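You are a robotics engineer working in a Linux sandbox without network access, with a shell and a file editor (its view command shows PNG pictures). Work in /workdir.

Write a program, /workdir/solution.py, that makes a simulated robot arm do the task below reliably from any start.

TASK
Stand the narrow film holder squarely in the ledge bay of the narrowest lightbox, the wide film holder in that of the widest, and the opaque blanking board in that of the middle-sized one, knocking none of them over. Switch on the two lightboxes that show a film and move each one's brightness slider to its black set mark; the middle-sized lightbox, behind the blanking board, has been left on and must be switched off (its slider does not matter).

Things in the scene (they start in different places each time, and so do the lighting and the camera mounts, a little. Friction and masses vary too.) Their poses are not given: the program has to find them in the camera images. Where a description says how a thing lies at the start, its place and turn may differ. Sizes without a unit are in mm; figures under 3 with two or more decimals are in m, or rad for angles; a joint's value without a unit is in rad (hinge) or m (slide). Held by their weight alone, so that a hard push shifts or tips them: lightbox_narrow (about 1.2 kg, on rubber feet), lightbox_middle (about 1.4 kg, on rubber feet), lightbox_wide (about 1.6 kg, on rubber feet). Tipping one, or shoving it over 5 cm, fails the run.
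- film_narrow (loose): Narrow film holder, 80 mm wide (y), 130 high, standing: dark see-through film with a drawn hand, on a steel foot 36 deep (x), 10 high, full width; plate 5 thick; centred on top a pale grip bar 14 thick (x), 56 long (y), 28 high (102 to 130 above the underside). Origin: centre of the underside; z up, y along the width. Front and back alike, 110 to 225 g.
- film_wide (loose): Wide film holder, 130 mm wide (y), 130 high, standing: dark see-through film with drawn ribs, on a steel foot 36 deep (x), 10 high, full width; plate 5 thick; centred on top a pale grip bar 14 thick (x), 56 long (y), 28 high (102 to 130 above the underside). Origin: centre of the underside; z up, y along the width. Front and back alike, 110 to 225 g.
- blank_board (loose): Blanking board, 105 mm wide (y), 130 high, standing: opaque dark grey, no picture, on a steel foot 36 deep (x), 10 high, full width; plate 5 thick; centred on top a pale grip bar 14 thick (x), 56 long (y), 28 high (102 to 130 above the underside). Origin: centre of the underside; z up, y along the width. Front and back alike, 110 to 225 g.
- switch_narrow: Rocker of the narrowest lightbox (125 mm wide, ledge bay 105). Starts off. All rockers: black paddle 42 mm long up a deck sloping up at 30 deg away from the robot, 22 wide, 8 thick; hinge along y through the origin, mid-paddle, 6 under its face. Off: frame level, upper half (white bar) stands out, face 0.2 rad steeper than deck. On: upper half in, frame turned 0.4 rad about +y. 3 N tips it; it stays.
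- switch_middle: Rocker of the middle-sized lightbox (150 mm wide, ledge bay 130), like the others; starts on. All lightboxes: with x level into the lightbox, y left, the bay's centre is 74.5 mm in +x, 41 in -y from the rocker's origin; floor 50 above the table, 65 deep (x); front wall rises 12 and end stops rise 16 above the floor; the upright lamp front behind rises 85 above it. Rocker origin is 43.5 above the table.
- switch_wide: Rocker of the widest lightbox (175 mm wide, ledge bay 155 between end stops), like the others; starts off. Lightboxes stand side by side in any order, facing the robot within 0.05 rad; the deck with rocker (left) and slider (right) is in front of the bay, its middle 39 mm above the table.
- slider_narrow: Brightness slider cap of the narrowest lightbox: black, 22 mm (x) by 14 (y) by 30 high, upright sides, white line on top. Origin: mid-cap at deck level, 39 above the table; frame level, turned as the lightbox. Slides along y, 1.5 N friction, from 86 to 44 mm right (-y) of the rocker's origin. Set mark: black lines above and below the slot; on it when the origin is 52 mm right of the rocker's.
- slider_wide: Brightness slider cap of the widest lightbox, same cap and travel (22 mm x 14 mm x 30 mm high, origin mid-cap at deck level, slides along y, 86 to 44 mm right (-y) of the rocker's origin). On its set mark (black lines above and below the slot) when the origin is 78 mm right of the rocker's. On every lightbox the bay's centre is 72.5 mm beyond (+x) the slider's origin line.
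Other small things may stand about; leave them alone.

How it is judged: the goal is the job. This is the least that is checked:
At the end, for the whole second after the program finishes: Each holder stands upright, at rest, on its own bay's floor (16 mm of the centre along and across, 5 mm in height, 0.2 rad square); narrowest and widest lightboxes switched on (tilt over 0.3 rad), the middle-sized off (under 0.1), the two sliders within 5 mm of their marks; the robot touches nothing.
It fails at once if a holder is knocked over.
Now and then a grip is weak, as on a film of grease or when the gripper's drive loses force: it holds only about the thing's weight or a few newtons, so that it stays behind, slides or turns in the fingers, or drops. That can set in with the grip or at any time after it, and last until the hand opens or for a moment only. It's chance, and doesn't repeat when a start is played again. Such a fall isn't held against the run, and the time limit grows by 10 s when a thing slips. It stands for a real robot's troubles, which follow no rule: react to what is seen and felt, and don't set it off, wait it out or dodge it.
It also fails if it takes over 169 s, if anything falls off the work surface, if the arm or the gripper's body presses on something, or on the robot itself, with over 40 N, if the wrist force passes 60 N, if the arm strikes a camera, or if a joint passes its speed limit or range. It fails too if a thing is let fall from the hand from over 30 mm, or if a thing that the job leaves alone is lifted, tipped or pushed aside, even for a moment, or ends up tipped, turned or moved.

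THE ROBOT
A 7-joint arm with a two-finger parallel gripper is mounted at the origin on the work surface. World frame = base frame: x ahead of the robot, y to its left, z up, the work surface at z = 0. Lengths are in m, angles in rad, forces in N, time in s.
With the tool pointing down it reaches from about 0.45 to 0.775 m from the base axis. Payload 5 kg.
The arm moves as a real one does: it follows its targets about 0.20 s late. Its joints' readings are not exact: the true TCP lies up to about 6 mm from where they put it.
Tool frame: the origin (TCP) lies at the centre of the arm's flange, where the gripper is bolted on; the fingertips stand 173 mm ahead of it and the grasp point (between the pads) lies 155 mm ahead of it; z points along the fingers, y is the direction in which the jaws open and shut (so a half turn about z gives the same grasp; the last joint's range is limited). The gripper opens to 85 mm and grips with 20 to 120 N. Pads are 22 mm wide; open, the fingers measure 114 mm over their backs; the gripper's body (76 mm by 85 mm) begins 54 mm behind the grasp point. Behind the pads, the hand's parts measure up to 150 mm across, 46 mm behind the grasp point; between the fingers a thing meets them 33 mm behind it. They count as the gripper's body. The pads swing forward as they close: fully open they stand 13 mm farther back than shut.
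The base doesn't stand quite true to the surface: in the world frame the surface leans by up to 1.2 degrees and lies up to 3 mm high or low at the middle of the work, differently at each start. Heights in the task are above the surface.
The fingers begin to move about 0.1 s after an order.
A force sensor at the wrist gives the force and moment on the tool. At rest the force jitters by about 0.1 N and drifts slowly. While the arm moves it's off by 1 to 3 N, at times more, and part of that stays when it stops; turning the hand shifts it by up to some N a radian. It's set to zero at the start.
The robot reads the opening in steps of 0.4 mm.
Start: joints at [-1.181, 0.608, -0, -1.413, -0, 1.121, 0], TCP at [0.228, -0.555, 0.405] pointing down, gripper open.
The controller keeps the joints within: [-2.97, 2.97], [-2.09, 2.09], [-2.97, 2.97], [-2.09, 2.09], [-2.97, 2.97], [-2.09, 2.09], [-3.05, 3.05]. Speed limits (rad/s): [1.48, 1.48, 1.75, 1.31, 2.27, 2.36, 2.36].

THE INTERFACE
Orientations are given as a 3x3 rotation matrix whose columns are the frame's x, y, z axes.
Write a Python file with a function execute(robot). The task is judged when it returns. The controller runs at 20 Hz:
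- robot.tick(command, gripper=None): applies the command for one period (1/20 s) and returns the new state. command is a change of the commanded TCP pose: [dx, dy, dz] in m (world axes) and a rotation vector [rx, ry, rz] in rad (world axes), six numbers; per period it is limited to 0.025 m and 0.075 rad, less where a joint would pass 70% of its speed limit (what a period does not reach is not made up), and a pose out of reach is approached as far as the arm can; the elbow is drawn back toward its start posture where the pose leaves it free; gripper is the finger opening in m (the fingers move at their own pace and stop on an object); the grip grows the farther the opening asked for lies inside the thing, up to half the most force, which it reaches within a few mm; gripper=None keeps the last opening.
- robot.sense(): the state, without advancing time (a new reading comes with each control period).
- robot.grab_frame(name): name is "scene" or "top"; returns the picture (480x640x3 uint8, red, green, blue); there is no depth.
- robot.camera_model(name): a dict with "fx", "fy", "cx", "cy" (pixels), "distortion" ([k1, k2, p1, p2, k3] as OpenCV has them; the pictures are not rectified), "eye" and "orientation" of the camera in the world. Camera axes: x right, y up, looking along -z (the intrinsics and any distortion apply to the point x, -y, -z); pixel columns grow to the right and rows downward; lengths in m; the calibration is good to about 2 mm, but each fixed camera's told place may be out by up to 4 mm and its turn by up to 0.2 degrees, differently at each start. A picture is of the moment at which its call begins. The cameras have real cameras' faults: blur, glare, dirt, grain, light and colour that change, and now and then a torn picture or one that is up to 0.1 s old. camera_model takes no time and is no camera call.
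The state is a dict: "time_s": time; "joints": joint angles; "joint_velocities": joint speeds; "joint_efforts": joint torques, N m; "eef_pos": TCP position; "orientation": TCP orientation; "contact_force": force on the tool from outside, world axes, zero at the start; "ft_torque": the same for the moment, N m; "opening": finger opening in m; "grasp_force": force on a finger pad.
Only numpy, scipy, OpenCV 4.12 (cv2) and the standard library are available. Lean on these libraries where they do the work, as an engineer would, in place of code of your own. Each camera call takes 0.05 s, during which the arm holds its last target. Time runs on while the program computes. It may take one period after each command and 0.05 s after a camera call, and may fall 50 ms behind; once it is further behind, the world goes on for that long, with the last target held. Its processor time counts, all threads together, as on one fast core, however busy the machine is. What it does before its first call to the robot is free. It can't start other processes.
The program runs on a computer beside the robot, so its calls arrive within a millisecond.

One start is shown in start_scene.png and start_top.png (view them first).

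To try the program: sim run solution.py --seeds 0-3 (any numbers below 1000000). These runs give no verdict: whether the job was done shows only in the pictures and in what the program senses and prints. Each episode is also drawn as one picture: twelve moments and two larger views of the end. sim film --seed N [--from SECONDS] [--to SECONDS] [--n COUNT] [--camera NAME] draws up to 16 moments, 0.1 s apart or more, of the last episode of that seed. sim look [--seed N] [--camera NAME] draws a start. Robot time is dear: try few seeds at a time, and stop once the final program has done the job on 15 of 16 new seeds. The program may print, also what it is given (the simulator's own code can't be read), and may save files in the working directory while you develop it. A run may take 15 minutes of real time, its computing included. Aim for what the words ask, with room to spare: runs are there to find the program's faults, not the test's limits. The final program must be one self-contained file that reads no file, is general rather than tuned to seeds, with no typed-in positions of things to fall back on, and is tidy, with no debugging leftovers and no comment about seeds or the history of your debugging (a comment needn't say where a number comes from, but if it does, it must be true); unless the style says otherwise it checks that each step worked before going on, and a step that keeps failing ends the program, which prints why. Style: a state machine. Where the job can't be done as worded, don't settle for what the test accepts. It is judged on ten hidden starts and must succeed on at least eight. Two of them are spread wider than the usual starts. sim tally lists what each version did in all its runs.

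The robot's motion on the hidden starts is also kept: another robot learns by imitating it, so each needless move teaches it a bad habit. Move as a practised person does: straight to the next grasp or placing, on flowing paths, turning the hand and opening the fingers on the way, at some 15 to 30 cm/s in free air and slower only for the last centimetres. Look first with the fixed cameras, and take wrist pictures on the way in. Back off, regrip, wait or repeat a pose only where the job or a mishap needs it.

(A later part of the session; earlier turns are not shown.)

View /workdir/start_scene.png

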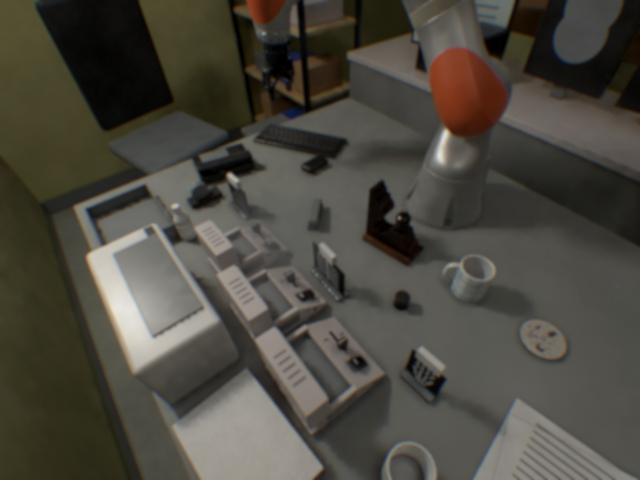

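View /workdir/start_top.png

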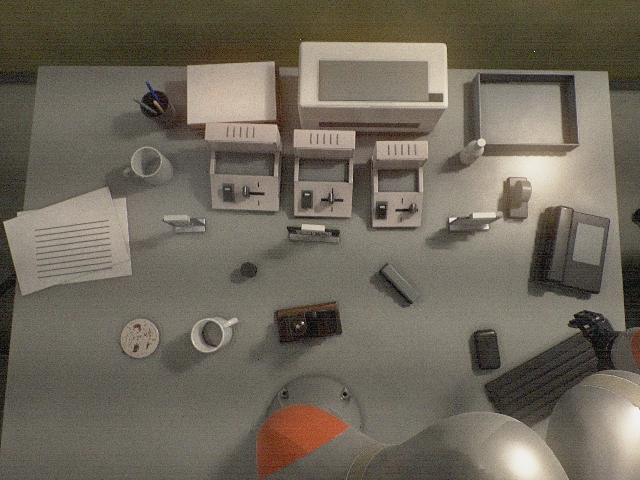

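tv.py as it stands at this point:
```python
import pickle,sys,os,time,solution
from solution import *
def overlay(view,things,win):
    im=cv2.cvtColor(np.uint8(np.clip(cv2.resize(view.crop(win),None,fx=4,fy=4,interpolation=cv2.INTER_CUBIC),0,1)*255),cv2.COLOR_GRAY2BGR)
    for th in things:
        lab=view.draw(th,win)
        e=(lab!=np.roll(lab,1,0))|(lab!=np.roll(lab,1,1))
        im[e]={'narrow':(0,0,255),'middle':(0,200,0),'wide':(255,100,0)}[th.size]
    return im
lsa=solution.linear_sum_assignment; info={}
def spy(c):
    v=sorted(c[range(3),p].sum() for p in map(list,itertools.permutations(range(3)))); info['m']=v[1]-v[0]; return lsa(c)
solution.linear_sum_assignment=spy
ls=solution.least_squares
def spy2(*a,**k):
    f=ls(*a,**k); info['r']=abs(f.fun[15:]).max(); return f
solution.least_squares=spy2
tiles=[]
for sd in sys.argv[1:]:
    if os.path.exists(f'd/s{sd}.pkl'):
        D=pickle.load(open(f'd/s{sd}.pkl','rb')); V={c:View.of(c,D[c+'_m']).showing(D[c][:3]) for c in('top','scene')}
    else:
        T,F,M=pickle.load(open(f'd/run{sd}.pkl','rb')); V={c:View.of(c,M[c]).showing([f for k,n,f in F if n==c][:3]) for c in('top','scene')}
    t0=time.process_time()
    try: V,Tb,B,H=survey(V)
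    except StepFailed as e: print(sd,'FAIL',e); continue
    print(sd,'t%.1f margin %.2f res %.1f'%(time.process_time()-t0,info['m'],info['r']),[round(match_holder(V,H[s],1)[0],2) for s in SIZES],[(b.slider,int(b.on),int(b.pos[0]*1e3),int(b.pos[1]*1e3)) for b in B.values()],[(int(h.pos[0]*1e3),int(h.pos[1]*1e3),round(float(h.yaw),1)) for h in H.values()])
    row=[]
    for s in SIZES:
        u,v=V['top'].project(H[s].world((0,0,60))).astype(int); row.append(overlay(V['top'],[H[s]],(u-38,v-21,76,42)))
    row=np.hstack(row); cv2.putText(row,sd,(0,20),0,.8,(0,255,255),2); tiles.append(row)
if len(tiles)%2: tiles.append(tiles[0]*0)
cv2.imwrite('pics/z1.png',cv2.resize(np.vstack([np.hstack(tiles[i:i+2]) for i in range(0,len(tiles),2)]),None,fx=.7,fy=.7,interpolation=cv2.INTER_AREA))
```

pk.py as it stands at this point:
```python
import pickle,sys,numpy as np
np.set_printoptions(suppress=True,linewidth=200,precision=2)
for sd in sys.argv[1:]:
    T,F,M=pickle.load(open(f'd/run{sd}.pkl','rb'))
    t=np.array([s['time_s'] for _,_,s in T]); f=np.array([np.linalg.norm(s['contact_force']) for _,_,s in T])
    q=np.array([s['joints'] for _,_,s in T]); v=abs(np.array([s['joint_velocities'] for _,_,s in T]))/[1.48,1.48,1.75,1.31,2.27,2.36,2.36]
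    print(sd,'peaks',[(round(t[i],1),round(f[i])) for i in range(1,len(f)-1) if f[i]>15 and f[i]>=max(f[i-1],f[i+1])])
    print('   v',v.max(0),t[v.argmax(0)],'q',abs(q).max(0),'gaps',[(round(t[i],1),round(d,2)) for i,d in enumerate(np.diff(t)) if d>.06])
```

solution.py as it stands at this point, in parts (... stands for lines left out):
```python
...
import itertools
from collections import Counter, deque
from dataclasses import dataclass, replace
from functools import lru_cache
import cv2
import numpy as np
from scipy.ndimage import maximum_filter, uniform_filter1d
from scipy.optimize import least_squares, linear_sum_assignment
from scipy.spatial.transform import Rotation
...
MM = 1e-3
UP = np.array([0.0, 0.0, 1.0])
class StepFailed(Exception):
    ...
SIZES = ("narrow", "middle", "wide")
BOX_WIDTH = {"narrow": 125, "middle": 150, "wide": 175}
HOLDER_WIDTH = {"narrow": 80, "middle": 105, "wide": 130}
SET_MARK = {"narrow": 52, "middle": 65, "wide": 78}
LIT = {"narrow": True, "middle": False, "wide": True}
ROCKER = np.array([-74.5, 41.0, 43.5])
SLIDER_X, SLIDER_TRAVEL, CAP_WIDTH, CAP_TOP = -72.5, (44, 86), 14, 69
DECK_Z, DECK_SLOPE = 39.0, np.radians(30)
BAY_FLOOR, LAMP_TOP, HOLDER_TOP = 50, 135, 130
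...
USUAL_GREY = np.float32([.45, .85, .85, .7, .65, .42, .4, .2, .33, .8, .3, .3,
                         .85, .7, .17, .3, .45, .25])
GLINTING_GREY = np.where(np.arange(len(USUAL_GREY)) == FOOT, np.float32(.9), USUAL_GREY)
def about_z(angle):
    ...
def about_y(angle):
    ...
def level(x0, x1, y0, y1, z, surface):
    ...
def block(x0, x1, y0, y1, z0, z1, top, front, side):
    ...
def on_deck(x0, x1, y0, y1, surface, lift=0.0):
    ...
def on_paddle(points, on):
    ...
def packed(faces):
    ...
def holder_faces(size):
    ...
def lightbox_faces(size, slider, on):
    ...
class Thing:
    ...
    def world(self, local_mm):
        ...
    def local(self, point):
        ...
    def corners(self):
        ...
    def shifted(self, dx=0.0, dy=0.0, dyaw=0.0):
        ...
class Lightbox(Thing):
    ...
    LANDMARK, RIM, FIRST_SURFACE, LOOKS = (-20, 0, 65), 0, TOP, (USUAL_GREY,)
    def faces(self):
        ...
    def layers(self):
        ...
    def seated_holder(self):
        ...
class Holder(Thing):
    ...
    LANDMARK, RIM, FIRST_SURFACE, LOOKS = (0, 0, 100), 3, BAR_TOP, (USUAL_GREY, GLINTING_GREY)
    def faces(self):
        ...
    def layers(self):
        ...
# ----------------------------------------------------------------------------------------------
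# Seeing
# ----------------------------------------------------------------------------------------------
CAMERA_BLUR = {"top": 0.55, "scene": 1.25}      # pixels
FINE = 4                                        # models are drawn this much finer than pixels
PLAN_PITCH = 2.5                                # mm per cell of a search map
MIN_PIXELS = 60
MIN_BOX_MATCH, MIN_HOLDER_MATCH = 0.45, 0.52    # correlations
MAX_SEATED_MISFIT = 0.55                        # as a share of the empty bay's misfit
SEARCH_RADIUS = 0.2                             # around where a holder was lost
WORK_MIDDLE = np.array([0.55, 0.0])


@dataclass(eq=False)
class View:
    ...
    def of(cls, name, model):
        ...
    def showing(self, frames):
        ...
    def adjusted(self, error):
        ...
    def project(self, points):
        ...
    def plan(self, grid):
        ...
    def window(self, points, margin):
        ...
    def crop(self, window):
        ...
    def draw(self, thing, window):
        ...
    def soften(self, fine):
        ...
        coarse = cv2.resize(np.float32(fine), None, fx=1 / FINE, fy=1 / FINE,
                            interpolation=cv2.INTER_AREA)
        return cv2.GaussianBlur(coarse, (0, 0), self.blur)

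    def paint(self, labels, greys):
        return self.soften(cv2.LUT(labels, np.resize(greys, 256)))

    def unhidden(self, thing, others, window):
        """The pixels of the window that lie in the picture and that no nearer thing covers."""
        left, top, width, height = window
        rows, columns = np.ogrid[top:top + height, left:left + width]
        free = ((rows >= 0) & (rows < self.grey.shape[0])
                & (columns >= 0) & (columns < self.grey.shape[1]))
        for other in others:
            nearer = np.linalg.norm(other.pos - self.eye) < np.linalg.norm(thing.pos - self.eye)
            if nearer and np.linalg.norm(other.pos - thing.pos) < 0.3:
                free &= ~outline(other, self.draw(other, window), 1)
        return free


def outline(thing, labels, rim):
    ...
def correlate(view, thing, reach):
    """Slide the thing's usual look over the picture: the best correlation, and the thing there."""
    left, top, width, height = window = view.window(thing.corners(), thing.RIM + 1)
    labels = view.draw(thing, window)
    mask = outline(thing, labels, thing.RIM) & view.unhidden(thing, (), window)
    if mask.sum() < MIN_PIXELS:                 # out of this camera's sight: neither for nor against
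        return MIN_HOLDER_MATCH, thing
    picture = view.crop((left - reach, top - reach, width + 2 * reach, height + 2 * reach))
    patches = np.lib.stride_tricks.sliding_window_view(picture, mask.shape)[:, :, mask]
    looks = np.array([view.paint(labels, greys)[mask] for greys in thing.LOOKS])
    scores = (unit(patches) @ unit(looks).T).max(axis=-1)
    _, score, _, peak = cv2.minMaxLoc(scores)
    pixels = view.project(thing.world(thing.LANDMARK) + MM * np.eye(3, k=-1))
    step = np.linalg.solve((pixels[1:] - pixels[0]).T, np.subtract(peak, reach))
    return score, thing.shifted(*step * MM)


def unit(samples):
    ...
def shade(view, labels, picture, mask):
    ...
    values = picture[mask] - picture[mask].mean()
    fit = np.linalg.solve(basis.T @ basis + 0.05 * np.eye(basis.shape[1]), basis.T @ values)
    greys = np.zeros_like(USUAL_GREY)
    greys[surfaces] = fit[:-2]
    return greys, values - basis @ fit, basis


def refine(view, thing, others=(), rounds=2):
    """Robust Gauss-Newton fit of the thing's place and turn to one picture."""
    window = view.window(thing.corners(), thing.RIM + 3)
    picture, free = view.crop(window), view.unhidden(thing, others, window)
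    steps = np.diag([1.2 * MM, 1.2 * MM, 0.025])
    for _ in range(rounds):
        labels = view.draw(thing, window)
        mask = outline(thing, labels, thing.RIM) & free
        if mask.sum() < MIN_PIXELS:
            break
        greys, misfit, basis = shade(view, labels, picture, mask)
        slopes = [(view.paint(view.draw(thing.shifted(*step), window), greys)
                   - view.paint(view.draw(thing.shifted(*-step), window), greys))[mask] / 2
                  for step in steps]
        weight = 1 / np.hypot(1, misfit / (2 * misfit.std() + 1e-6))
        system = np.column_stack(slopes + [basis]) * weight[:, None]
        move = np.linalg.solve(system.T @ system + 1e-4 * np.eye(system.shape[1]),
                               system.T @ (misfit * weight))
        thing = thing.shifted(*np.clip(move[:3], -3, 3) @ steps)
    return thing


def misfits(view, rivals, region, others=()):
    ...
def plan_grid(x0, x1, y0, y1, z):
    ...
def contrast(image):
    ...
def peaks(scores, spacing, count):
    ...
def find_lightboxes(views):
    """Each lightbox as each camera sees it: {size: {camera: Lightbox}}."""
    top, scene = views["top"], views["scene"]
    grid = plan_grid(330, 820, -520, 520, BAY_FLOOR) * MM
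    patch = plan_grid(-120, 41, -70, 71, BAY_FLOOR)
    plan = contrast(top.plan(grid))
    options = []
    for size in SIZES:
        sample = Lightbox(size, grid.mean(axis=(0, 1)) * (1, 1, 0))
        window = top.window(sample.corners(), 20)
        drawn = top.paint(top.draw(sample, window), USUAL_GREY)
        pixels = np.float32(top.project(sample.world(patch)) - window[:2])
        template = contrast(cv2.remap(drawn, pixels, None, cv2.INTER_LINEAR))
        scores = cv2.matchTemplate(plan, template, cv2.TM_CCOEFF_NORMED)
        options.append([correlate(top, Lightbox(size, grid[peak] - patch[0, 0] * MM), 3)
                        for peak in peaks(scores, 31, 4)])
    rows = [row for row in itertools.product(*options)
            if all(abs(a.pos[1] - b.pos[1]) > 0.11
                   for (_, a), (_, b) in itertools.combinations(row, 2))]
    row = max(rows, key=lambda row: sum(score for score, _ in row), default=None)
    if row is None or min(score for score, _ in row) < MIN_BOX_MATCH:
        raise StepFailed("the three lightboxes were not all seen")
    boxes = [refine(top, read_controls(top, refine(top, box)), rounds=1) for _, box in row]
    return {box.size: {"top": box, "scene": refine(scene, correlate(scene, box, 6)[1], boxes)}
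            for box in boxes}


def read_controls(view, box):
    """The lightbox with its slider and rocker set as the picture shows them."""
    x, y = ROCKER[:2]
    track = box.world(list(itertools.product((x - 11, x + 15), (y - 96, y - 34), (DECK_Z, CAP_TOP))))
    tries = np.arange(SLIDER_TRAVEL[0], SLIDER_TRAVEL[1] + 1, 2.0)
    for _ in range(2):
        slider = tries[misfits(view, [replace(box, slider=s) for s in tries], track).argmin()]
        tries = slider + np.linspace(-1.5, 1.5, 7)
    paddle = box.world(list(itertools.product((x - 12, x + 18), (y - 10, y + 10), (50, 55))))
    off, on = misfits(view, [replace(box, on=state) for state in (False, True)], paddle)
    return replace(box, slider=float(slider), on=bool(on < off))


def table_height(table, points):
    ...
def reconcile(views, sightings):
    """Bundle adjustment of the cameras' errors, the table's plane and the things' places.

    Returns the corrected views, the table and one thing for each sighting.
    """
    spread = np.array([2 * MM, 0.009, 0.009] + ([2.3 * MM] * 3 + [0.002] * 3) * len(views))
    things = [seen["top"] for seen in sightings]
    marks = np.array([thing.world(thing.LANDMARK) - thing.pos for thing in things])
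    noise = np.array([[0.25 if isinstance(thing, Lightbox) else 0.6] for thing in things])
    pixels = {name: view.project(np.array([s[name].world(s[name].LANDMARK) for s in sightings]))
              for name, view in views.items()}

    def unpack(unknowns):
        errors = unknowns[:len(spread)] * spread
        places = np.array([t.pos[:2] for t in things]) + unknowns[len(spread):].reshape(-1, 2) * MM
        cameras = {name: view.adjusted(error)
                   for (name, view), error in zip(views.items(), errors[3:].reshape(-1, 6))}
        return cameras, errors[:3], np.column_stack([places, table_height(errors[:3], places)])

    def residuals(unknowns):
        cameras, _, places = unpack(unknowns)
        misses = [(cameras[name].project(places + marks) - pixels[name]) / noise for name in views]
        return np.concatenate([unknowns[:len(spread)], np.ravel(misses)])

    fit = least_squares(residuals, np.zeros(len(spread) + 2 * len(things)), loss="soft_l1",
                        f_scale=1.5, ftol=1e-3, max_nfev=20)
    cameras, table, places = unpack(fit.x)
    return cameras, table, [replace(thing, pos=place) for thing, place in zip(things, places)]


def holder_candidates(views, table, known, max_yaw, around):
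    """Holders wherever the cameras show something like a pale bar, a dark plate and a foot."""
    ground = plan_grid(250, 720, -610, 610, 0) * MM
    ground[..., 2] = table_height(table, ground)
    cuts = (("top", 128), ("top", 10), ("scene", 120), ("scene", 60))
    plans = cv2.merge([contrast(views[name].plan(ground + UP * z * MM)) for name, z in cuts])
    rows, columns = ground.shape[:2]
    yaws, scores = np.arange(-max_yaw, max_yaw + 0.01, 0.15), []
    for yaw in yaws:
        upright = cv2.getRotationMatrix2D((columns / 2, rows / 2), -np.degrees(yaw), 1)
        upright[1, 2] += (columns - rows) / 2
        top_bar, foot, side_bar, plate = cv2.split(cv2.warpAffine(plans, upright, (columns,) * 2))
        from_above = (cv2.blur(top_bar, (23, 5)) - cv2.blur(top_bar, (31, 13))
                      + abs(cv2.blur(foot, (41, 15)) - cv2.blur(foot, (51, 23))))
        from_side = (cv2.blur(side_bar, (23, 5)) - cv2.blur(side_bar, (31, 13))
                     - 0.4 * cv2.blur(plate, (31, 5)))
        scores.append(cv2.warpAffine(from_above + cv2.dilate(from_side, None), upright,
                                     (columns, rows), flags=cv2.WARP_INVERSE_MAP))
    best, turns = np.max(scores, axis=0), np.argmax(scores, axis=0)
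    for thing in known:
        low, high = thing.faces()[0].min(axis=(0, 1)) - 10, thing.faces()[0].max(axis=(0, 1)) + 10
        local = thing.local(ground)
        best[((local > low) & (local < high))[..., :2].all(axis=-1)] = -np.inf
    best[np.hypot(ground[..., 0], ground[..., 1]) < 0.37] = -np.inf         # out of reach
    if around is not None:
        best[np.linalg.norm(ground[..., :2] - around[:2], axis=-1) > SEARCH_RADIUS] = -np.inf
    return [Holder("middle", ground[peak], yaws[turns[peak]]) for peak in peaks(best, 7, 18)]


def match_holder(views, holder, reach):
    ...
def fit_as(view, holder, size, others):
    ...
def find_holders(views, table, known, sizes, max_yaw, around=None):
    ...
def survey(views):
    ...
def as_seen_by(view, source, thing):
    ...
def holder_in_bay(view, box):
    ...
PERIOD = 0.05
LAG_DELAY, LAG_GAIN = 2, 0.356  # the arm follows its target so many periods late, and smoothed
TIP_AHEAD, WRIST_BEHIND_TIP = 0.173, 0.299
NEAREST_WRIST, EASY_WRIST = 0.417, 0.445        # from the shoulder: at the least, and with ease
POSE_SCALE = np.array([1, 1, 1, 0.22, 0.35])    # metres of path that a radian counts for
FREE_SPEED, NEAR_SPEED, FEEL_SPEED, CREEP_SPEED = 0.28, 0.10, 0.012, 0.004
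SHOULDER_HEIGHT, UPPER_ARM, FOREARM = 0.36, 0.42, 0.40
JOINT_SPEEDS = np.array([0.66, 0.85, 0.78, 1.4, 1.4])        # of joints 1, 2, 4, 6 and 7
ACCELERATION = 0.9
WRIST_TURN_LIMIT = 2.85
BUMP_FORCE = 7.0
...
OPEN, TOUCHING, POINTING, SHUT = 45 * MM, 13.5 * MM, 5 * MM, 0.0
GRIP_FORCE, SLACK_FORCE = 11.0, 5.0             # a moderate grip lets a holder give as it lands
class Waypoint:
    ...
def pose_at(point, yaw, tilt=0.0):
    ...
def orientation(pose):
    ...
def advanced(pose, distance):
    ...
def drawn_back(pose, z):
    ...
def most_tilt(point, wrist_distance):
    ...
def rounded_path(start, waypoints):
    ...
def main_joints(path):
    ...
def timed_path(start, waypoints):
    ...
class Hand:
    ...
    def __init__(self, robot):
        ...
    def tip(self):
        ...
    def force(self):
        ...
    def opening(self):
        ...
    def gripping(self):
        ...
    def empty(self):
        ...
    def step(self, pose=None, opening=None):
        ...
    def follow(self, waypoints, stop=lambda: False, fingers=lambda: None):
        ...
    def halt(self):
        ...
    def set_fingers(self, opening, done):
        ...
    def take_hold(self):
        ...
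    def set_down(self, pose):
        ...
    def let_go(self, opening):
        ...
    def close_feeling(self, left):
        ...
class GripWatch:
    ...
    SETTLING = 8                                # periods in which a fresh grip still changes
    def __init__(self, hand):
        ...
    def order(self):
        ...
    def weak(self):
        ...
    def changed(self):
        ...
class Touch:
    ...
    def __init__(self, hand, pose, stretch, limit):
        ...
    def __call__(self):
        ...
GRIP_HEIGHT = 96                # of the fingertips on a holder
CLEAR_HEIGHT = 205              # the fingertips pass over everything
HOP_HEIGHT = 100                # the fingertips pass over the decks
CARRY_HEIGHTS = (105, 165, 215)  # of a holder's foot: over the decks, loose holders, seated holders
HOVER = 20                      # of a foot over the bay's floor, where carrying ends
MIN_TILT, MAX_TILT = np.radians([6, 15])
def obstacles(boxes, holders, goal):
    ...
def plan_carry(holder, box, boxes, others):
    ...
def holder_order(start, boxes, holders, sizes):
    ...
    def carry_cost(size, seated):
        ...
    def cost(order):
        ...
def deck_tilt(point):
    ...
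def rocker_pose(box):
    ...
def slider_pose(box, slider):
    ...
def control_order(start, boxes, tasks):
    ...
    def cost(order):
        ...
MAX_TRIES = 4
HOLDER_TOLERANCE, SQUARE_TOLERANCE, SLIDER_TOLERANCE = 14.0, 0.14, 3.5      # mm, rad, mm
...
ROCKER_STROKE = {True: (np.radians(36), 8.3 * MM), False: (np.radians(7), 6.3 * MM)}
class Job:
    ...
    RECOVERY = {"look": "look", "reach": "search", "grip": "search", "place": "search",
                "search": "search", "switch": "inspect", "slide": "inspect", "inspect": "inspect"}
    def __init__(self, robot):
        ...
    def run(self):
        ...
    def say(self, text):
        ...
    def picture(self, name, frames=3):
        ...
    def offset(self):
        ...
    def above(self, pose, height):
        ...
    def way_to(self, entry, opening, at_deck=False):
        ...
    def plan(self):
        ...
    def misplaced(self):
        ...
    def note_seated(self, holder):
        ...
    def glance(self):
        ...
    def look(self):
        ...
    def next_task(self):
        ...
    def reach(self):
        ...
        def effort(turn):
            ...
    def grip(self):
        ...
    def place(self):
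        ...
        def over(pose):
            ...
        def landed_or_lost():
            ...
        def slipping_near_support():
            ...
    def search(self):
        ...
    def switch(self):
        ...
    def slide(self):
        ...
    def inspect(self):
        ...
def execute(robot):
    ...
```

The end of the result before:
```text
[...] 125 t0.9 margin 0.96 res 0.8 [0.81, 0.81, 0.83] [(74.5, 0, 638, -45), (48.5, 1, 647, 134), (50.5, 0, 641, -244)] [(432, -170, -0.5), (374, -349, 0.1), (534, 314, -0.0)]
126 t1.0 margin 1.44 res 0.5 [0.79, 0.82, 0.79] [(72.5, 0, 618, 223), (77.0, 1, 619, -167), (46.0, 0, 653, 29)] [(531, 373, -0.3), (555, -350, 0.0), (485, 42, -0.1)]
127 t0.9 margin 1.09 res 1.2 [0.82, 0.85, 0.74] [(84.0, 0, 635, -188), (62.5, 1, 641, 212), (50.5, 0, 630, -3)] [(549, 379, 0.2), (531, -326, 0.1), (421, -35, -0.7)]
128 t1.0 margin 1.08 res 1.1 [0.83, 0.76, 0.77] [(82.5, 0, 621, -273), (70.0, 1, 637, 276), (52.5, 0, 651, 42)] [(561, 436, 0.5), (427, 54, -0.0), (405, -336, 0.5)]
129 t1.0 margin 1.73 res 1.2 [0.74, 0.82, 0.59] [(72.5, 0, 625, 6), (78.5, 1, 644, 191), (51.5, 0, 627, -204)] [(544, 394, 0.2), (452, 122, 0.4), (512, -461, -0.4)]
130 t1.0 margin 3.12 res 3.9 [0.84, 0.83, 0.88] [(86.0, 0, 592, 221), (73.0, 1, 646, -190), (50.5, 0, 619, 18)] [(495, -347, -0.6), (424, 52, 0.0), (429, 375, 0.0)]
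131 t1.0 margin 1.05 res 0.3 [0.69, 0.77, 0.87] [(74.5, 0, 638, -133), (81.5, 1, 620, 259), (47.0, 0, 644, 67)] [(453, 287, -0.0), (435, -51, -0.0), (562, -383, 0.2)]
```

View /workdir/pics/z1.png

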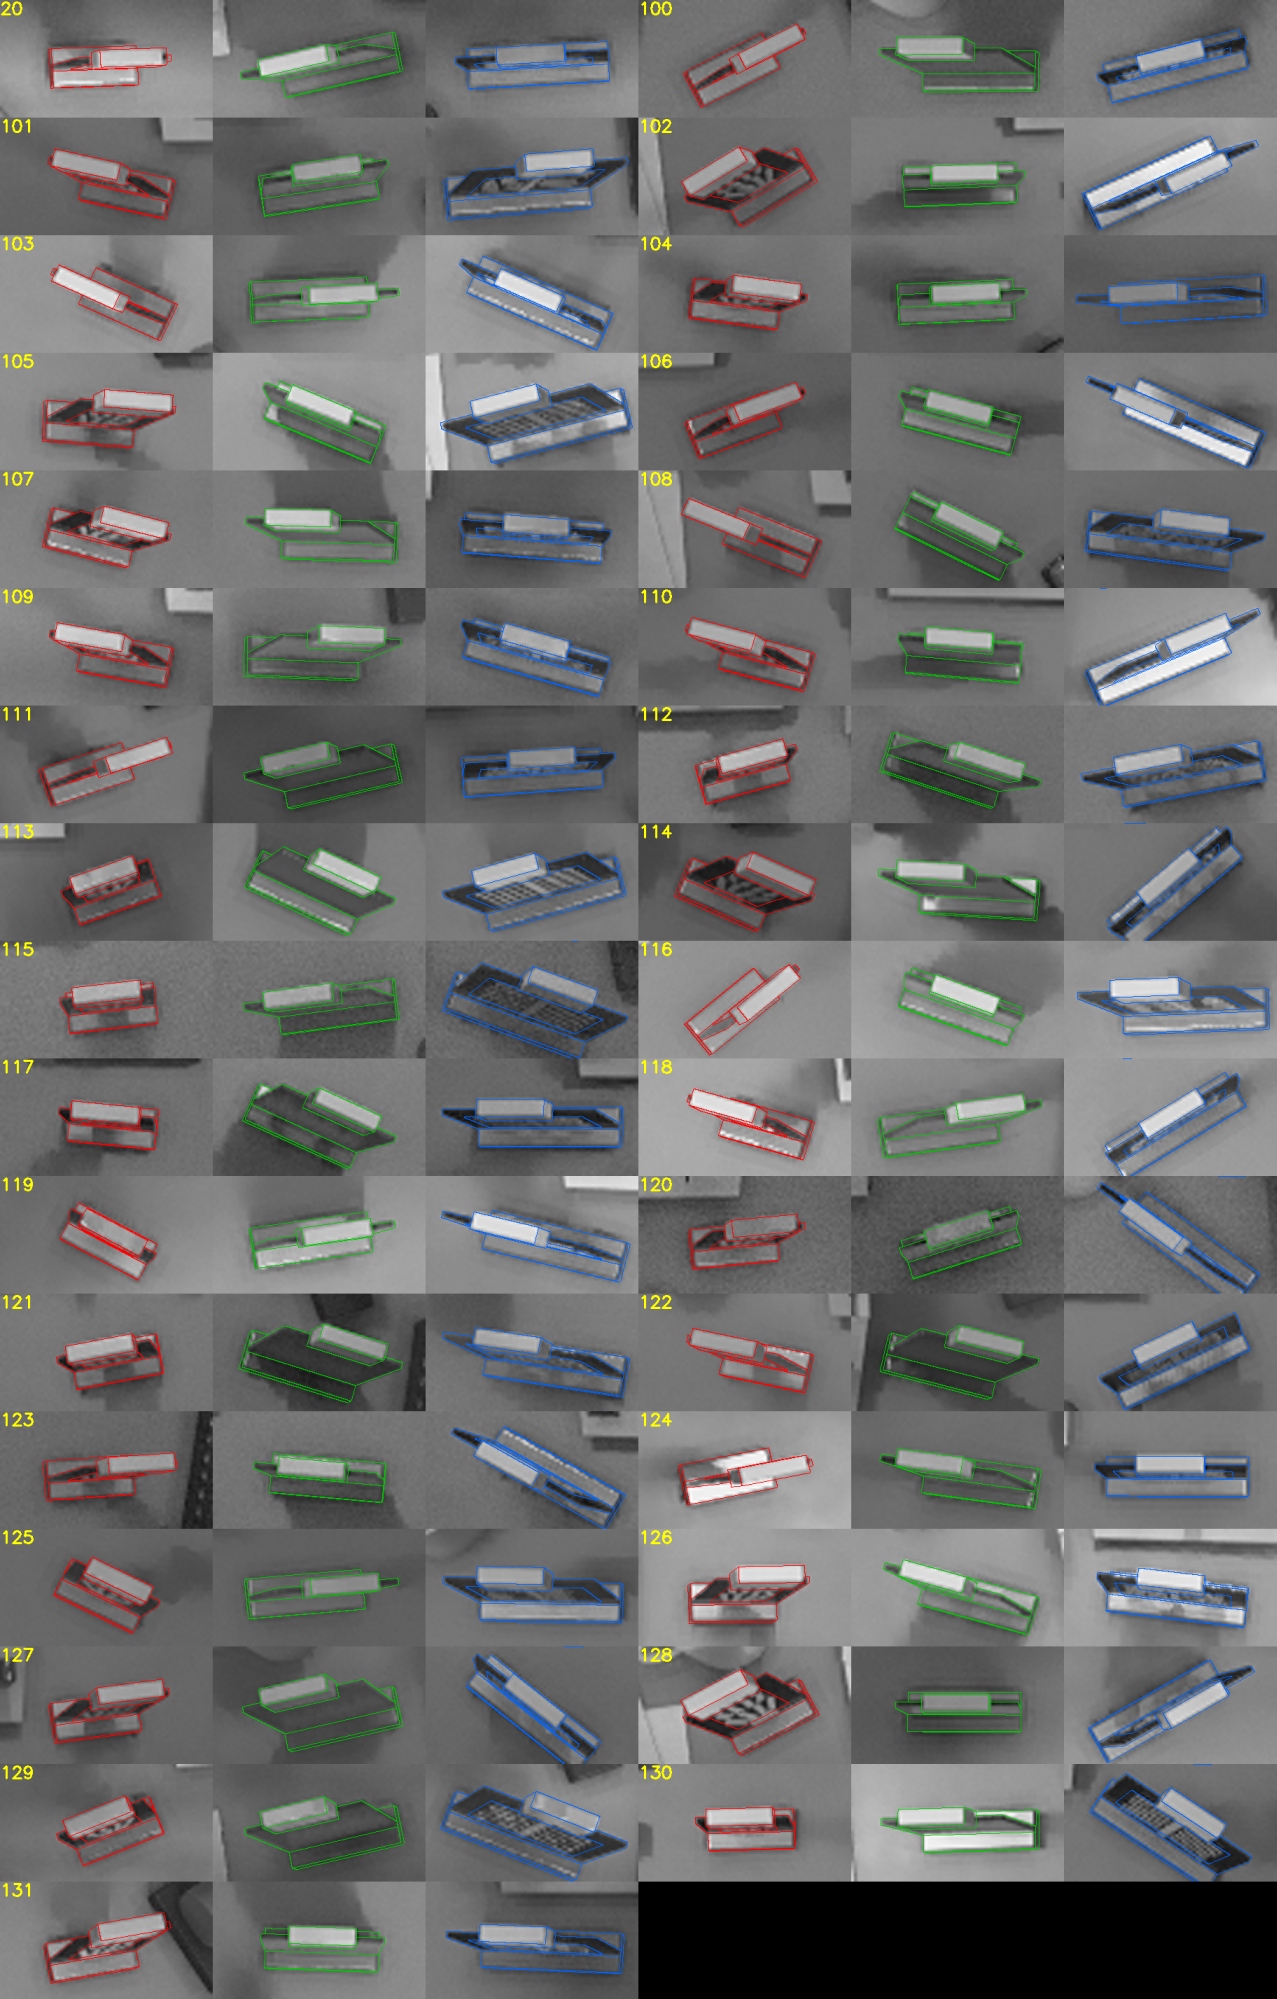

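```bash
cd /workdir; cat > tm.py <<'E'
import pickle,sys,os,solution
from solution import *
def views(sd):
    if os.path.exists(f'd/s{sd}.pkl'):
        D=pickle.load(open(f'd/s{sd}.pkl','rb')); return {c:View.of(c,D[c+'_m']).showing(D[c][:3]) for c in('top','scene')}
    T,F,M=pickle.load(open(f'd/run{sd}.pkl','rb')); return {c:View.of(c,M[c]).showing([f for k,n,f in F if n==c][:3]) for c in('top','scene')}
mh=solution.match_holder; log=[]
def spy(*a):
    r=mh(*a); log.append(r); return r
solution.match_holder=spy
ls=solution.least_squares; info={}
def spy2(*a,**k):
    f=ls(*a,**k); info['r']=f.fun[15:]; return f
solution.least_squares=spy2
if __name__=='__main__':
  out=[]
  for sd in list(range(24))+list(range(100,132)):
    log.clear(); V,Tb,B,H=survey(views(sd))
    d=lambda s,h:np.linalg.norm(s['top'].pos-h.pos)
    true=[max(sc for sc,s in log if d(s,h)<.02) for h in H.values()]
    rank=max(min(i for i,(sc,s) in enumerate(log) if d(s,h)<.025) for h in H.values())
    false=max((sc,s['top'].pos[:2].round(2).tolist()) for sc,s in log if all(d(s,h)>.055 for h in H.values()))
    out.append((round(min(true)-false[0],2),sd,round(min(true),2),round(false[0],2),false[1],rank))
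    r=info['r'].reshape(2,6,2)
    if abs(r).max()>3: print(sd,np.linalg.norm(r,axis=2).round(1).tolist())
  for o in sorted(out)[:8]: print(o)
  print('worst rank',sorted(o[-1] for o in out)[-5:], 'min true',sorted(o[2] for o in out)[:4],'max false',sorted(o[3] for o in out)[-4:])
E
export OMP_NUM_THREADS=1 OPENBLAS_NUM_THREADS=1; python3 tm.py| sed 's/np.float64//g'
python3 - <<'E'
from tm import *
ims=[]
for sd,size in((21,'middle'),(129,'wide'),(122,'middle'),(115,'wide'),(108,'wide'),(19,'middle')):
    V,Tb,B,H=survey(views(sd)); col=[]
    for c in V:
        u,v=V[c].project(H[size].world((0,0,60))).astype(int)
        im=np.uint8(cv2.resize(V[c].crop((u-35,v-35,70,70)),None,fx=3,fy=3,interpolation=cv2.INTER_CUBIC).clip(0,1)*255); col.append(im)
        print(sd,c,round(correlate(V[c],H[size],1)[0],2))
    ims.append(np.vstack(col))
cv2.imwrite('pics/z2.png',np.hstack(ims))
E
```

View /workdir/pics/z2.png

```text
19 [[0.7, 0.6, 1.1, 0.7, 0.7, 1.4], [0.6, 0.7, 0.9, 0.9, 0.6, 6.2]]
103 [[0.4, 0.1, 1.8, 0.7, 0.6, 0.5], [0.6, 0.1, 3.4, 0.7, 1.3, 0.5]]
108 [[1.4, 7.2, 1.1, 0.3, 0.3, 0.5], [1.8, 2.9, 0.7, 0.4, 0.4, 0.4]]
115 [[2.3, 0.8, 0.7, 0.2, 0.3, 0.3], [9.8, 1.6, 0.5, 0.3, 0.3, 0.7]]
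130 [[0.7, 0.8, 3.9, 0.5, 0.2, 0.8], [0.6, 1.6, 2.5, 0.7, 0.3, 0.7]]
(0.01, 129, 0.58, 0.57, [0.52, 0.13], 2)
(0.08, 17, 0.69, 0.61, [0.64, 0.39], 2)
(0.09, 111, 0.69, 0.6, [0.51, -0.27], 3)
(0.09, 122, 0.64, 0.54, [0.54, 0.5], 2)
(0.11, 114, 0.73, 0.62, [0.66, 0.52], 2)
(0.12, 12, 0.73, 0.61, [0.51, -0.59], 2)
(0.13, 1, 0.72, 0.59, [0.71, 0.45], 3)
(0.14, 20, 0.61, 0.47, [0.34, -0.21], 4)
worst rank [3, 4, 4, 4, 5] min true [0.58, 0.58, 0.61, 0.64] max false [0.61, 0.61, 0.62, 0.63]
21 top 0.73
21 scene 0.33
129 top 0.81
129 scene 0.36
122 top 0.77
122 scene 0.42
115 top 0.82
115 scene 0.71
108 top 0.82
108 scene 0.9
19 top 0.85
19 scene 0.64
```

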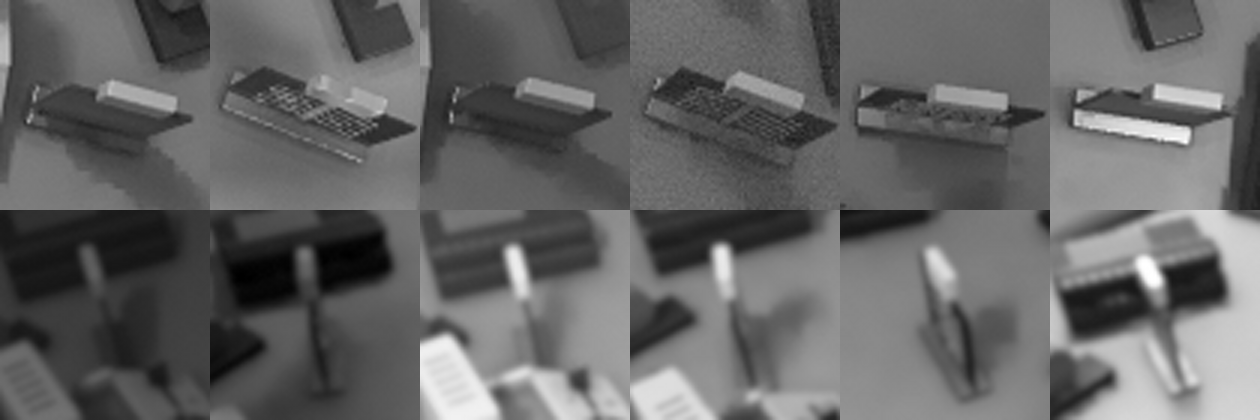

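```bash
cd /workdir; cat > tm2.py <<'E'
from tm import *
rows=[]
def r2(v,h):
    w=v.window(h.corners(),5); lab=v.draw(h,w); m=outline(h,lab,3)&v.unhidden(h,(),w); p=v.crop(w)
    if m.sum()<60: return .5,.5
    g,mis,b=shade(v,lab,p,m)
    hp=lambda im:(im-cv2.GaussianBlur(im,(0,0),3.5*v.blur**.5))[m]
    return 1-mis.var()/p[m].var(), max(float(unit(hp(p))@unit(hp(v.paint(lab,l)))) for l in h.LOOKS)
for sd in list(range(24))+list(range(100,132)):
    log.clear(); V,Tb,B,H=survey(views(sd)); L=list(log)
    V0=views(sd); V,_,_=reconcile(V0,list(find_lightboxes(V0).values()))
    for sc,s in L:
        d=min(np.linalg.norm(s['top'].pos-h.pos) for h in H.values()); k=min(H,key=lambda z:np.linalg.norm(s['top'].pos-H[z].pos))
        if .02<d<.055 or sc<.3: continue
        rows.append((sd,SIZES.index(k) if d<.02 else -1,[correlate(V['top'],s['top'],0)[0],correlate(V['scene'],s['scene'],0)[0],*r2(V['top'],s['top']),*r2(V['scene'],s['scene'])]))
pickle.dump(rows,open('rows.pkl','wb'))
for w in([1,1,0,0,0,0],[2,1,0,0,0,0],[0,0,0,1,0,1],[0,0,0,2,0,1],[0,0,0,3,0,2],[0,0,1,0,1,0],[1,1,1,0,1,0],[0,0,1,1,0,1],[1,1,0,1,0,1]):
    w=np.array(w)/sum(w); o=[]
    for sd in set(r[0] for r in rows):
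        t=min(max(w@r[2] for r in rows if r[0]==sd and r[1]==k) for k in range(3)); f=max([w@r[2] for r in rows if r[0]==sd and r[1]<0]+[0]); o.append((t-f,t,f))
    o=np.array(o); print(w.round(2),np.sort(o[:,0])[:4].round(2),o[:,1].min().round(2),o[:,2].max().round(2))
from tv import overlay
E
sed -i '$d' tm2.py; export OMP_NUM_THREADS=1 OPENBLAS_NUM_THREADS=1; python3 tm2.py; python3 - <<'E'
from tm import *
ims=[]
for sd in(108,115,130):
    V=views(sd); S=find_lightboxes(V); v=V['scene']; win=(170,190,260,260)
    im=cv2.cvtColor(np.uint8(np.clip(cv2.resize(v.crop(win),None,fx=4,fy=4),0,1)*255),cv2.COLOR_GRAY2BGR)
    for s in S.values():
        lab=v.draw(s['scene'],win); im[(lab!=np.roll(lab,1,0))|(lab!=np.roll(lab,1,1))]=(0,0,255)
        print(sd,((s['scene'].pos-s['top'].pos)*1e3).round(1),((refine(v,s['scene'],[q['top'] for q in S.values() if q is not s],4).pos-s['top'].pos)*1e3).round(1))
    ims.append(cv2.resize(im,None,fx=.6,fy=.6,interpolation=cv2.INTER_AREA))
cv2.imwrite('pics/z2.png',np.hstack(ims))
E
```

View /workdir/pics/z2.png

```text
[0.5 0.5 0.  0.  0.  0. ] [0.01 0.07 0.09 0.1 ] 0.58 0.62
[0.67 0.33 0.   0.   0.   0.  ] [0.06 0.07 0.08 0.09] 0.6 0.62
[0.  0.  0.  0.5 0.  0.5] [0.01 0.05 0.05 0.08] 0.48 0.52
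[0.   0.   0.   0.67 0.   0.33] [-0.07  0.01  0.02  0.04] 0.44 0.53
[0.  0.  0.  0.6 0.  0.4] [-0.05  0.03  0.05  0.06] 0.46 0.53
[0.  0.  0.5 0.  0.5 0. ] [-0.2  -0.16 -0.11 -0.06] 0.53 0.82
[0.25 0.25 0.25 0.   0.25 0.  ] [-0.03  0.04  0.06  0.09] 0.55 0.67
[0.   0.   0.33 0.33 0.   0.33] [0.   0.03 0.07 0.07] 0.48 0.58
[0.25 0.25 0.   0.25 0.   0.25] [0.09 0.15 0.16 0.16] 0.55 0.52
108 [-5.2 -4.8  0. ] [-6.5 -2.8  0. ]
108 [-6.3  4.8  0. ] [-7.7 -1.6  0. ]
108 [-7.8 -4.2  0. ] [-8.5 -2.7  0. ]
115 [9.5 1.4 0. ] [ 4.2 -3.2  0. ]
115 [ 2.5 -7.   0. ] [ 2.9 -5.   0. ]
115 [ 4.5 -3.4  0. ] [ 4.4 -3.4  0. ]
130 [-5.1 -4.9  0. ] [-6.  -5.2  0. ]
130 [-5.4 -5.2  0. ] [-3.9 -2.8  0. ]
130 [-4.9  1.4  0. ] [-4.9 -3.7  0. ]
```

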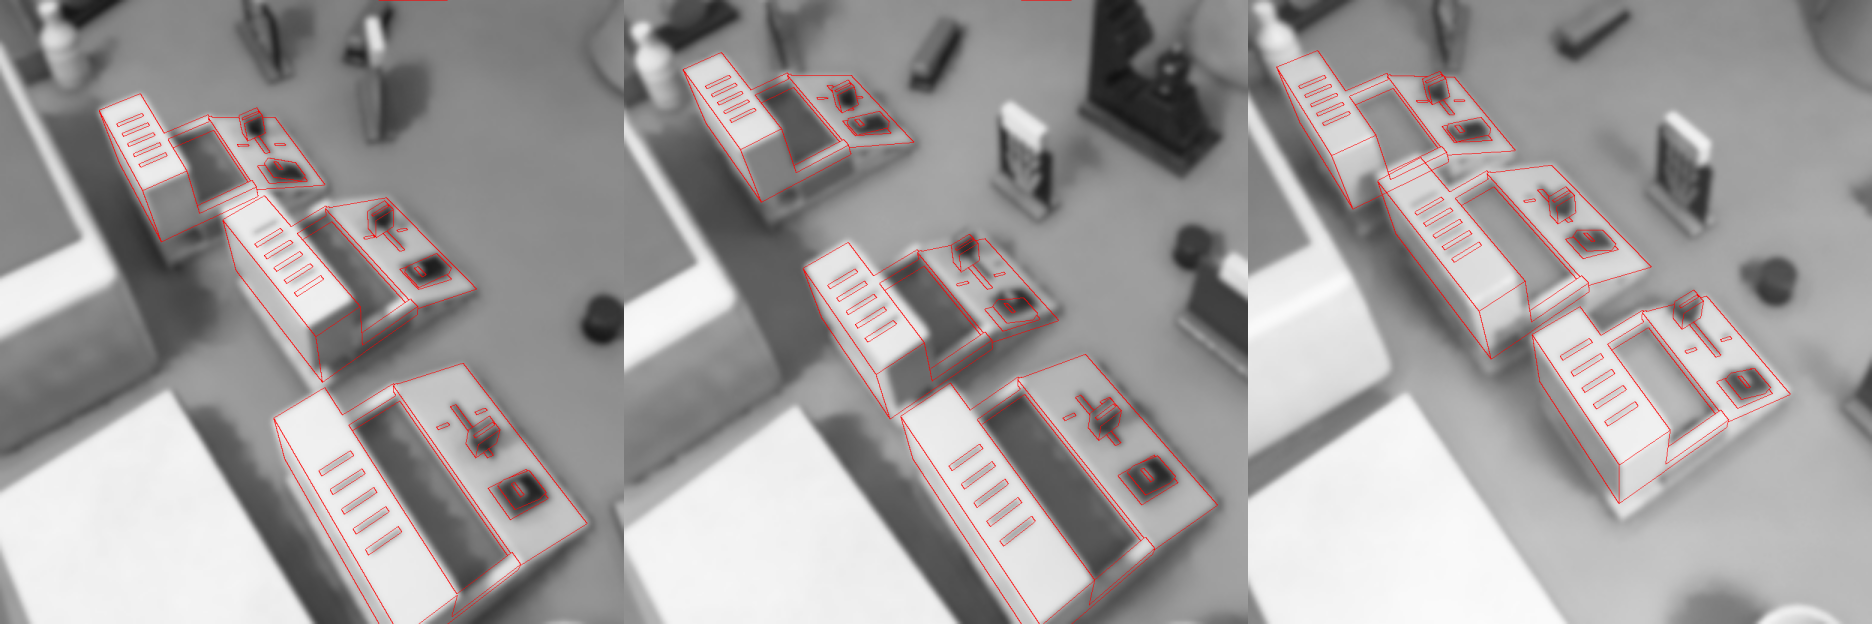

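```bash
cd /workdir; python3 - <<'E'
t=open('solution.py').read()
def rep(a,b):
    global t
    assert a in t,a
    t=t.replace(a,b)
a=t.index('    patches = np.lib.stride'); b=t.index('    _, score, _, peak')
t=t[:a]+'''    looks = [view.paint(labels, greys) for greys in thing.LOOKS]
    scores = 0.0
    for treated in (np.asarray, view.sharp_detail):
        patches = np.lib.stride_tricks.sliding_window_view(treated(picture), mask.shape)[:, :, mask]
        scores += unit(patches) @ unit(np.array([treated(look)[mask] for look in looks])).T / 2
'''+t[b:].replace('cv2.minMaxLoc(scores)','cv2.minMaxLoc(scores.max(axis=-1))',1)
rep('''    def unhidden(self''','''    def sharp_detail(self, image):
        """An image without its shadows and veils."""
        return image - cv2.GaussianBlur(image, (0, 0), 3.5 * self.blur ** 0.5)

    def unhidden(self''')
rep('thing.corners(), thing.RIM + 1)','thing.corners(), thing.RIM + 3)')
rep('others=(), rounds=2)','others=(), rounds=5)')
rep('''        thing = thing.shifted(*np.clip(move[:3], -3, 3) @ steps)
''','''        thing = thing.shifted(*np.clip(move[:3], -3, 3) @ steps)
        if abs(move[:3]).max() < 0.3:
            break
''')
rep('refine(top, box)), rounds=1)','refine(top, box)))')
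rep('''    noise = np.array([[0.25 if isinstance(thing, Lightbox) else 0.6] for thing in things])
''','''    noise = np.array([[0.35 if isinstance(thing, Lightbox) else 0.7] for thing in things])
''')
rep('''        misses = [(cameras[name].project(places + marks) - pixels[name]) / noise for name in views]''','''        misses = [(camera.project(places + marks) - pixels[name]) / (noise * camera.blur)
                  for name, camera in cameras.items()]''')
rep('.min(axis=(0, 1)) - 10, thing.faces()[0].max(axis=(0, 1)) + 10','.min(axis=(0, 1)) - 18, thing.faces()[0].max(axis=(0, 1)) + 18')
rep('MIN_BOX_MATCH, MIN_HOLDER_MATCH = 0.45, 0.52 ','MIN_BOX_MATCH, MIN_HOLDER_MATCH = 0.40, 0.45 ')
rep('tries = slider + np.linspace(-1.5, 1.5, 7)','tries = np.clip(slider + np.linspace(-1.5, 1.5, 7), *SLIDER_TRAVEL)')
open('solution.py','w').write(t)
E
export OMP_NUM_THREADS=1 OPENBLAS_NUM_THREADS=1; python3 tm.py| sed 's/np.float64//g';python3 tv.py $(seq 0 23) $(seq 100 131) | sed 's/np.float64//g' > tv.log; cut -d' ' -f1-6 tv.log | paste - - - -
cat > tb.py <<'E'
import pickle
from solution import *
for sd in range(5,24):
    T,F,M=pickle.load(open(f'd/run{sd}.pkl','rb'))
    V={c:View.of(c,M[c]).showing([f for k,n,f in F if n==c][:3]) for c in('top','scene')}
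    V,Tb,B,H=survey(V); E=V['top'].showing([f for k,n,f in F if n=='top'][-3:]); o=[]
    for v in(E,V['top']):
      for b in B.values():
        h=refine(v,correlate(v,b.seated_holder(),7)[1]); p,a=misfits(v,[h,b],h.corners()); o.append(round(float(p/a),2))
    print(sd,o,[round(correlate(V['top'],b,0)[0],2) for b in B.values()])
E
python3 tb.py
```

```text
1 [[0.3, 0.1, 0.8, 0.2, 0.1, 1.1], [0.7, 0.2, 4.7, 0.5, 0.3, 1.6]]
19 [[0.4, 0.3, 0.5, 0.2, 0.5, 0.2], [1.2, 1.3, 1.0, 0.7, 4.2, 0.5]]
103 [[0.4, 0.3, 0.6, 0.2, 0.3, 0.2], [1.4, 0.7, 3.7, 0.7, 0.7, 1.0]]
108 [[0.3, 0.9, 0.7, 0.0, 0.1, 0.4], [1.2, 10.8, 1.2, 0.1, 0.2, 0.6]]
115 [[0.6, 0.3, 0.3, 0.1, 0.1, 0.0], [7.2, 1.1, 0.5, 0.3, 0.3, 0.1]]
(0.08, 20, 0.53, 0.45, [0.32, -0.23], 4)
(0.17, 1, 0.59, 0.42, [0.7, 0.45], 2)
(0.17, 117, 0.58, 0.42, [0.69, 0.46], 3)
(0.19, 21, 0.57, 0.38, [0.61, 0.53], 2)
(0.19, 109, 0.65, 0.46, [0.52, 0.13], 3)
(0.19, 110, 0.63, 0.44, [0.5, -0.59], 2)
(0.19, 118, 0.65, 0.46, [0.66, 0.39], 3)
(0.19, 129, 0.6, 0.41, [0.52, 0.13], 2)
worst rank [3, 3, 4, 4, 5] min true [0.53, 0.57, 0.58, 0.59] max false [0.46, 0.47, 0.47, 0.48]
0 t1.2 margin 0.81 res 1.1	1 t1.2 margin 0.86 res 4.7	2 t1.2 margin 1.27 res 0.5	3 t1.1 margin 1.20 res 1.4
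4 t1.1 margin 1.17 res 1.0	5 t1.1 margin 1.81 res 0.8	6 t1.1 margin 0.33 res 0.6	7 t1.1 margin 0.94 res 0.8
8 t1.2 margin 0.84 res 1.8	9 t1.2 margin 1.30 res 1.5	10 t1.1 margin 1.77 res 0.6	11 t1.2 margin 1.15 res 0.4
12 t1.1 margin 1.47 res 0.8	13 t1.2 margin 1.86 res 0.7	14 t1.1 margin 1.10 res 0.6	15 t1.1 margin 1.88 res 0.9
16 t1.1 margin 1.96 res 0.3	17 t1.1 margin 0.94 res 1.7	18 t1.1 margin 1.01 res 1.3	19 t1.1 margin 1.73 res 3.6
20 t1.1 margin 1.58 res 1.1	21 t1.1 margin 1.31 res 0.7	22 t1.2 margin 1.34 res 0.5	23 t1.1 margin 1.80 res 1.1
100 t1.1 margin 1.80 res 0.5	101 t1.1 margin 0.68 res 1.1	102 t1.1 margin 0.86 res 1.0	103 t1.2 margin 0.49 res 3.7
104 t1.1 margin 1.25 res 0.5	105 t1.1 margin 0.99 res 0.8	106 t1.1 margin 1.08 res 0.6	107 t1.2 margin 1.66 res 0.4
108 t1.2 margin 0.88 res 10.7	109 t1.1 margin 0.80 res 1.2	110 t1.2 margin 1.97 res 0.9	111 t1.1 margin 1.93 res 0.6
112 t1.1 margin 1.05 res 0.8	113 t1.2 margin 1.26 res 1.0	114 t1.2 margin 1.74 res 0.7	115 t1.2 margin 0.79 res 7.2
116 t1.2 margin 1.58 res 0.6	117 t1.2 margin 0.91 res 1.0	118 t1.1 margin 1.17 res 0.5	119 t1.2 margin 0.64 res 0.6
120 t1.2 margin 1.56 res 0.6	121 t1.1 margin 1.31 res 0.5	122 t1.2 margin 1.43 res 0.4	123 t1.2 margin 1.59 res 1.2
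124 t1.2 margin 1.75 res 1.1	125 t1.1 margin 0.98 res 0.7	126 t1.2 margin 1.43 res 0.4	127 t1.1 margin 1.07 res 0.6
128 t1.2 margin 1.04 res 1.1	129 t1.2 margin 1.71 res 1.0	130 t1.2 margin 3.11 res 0.4	131 t1.3 margin 1.02 res 0.3
5 [0.23, 0.25, 0.28, 0.91, 0.99, 0.51] [0.91, 0.88, 0.9]
6 [0.27, 0.2, 0.22, 0.95, 1.67, 0.88] [0.88, 0.88, 0.85]
7 [0.25, 0.13, 0.15, 0.61, 0.53, 0.74] [0.84, 0.82, 0.8]
8 [0.21, 0.22, 0.17, 0.95, 1.04, 0.82] [0.87, 0.89, 0.88]
9 [0.27, 0.18, 0.36, 0.84, 0.58, 0.99] [0.88, 0.87, 0.85]
10 [0.23, 0.2, 0.3, 1.12, 1.73, 1.04] [0.92, 0.89, 0.9]
11 [0.29, 0.32, 0.28, 0.92, 0.77, 0.41] [0.86, 0.85, 0.88]
12 [0.31, 0.16, 0.26, 0.99, 1.06, 1.15] [0.84, 0.82, 0.83]
13 [0.19, 0.12, 0.15, 0.65, 0.64, 0.82] [0.85, 0.85, 0.82]
14 [0.15, 0.19, 0.18, 0.9, 0.72, 0.65] [0.83, 0.78, 0.83]
15 [0.18, 0.22, 0.22, 0.57, 1.06, 1.07] [0.83, 0.78, 0.84]
16 [0.16, 0.11, 0.17, 0.9, 0.83, 0.84] [0.87, 0.88, 0.87]
17 [0.29, 0.13, 0.23, 0.83, 0.78, 0.45] [0.89, 0.88, 0.89]
18 [0.29, 0.26, 0.27, 1.35, 0.63, 0.44] [0.87, 0.89, 0.84]
19 [0.18, 0.18, 0.19, 0.71, 1.21, 0.73] [0.86, 0.88, 0.87]
20 [0.25, 0.24, 0.24, 0.92, 1.75, 0.57] [0.84, 0.87, 0.84]
21 [0.22, 0.18, 0.24, 0.73, 0.85, 0.98] [0.83, 0.74, 0.82]
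22 [0.26, 0.13, 0.14, 0.89, 1.23, 0.99] [0.83, 0.76, 0.8]
23 [0.15, 0.13, 0.2, 0.83, 0.65, 0.98] [0.82, 0.8, 0.74]
```

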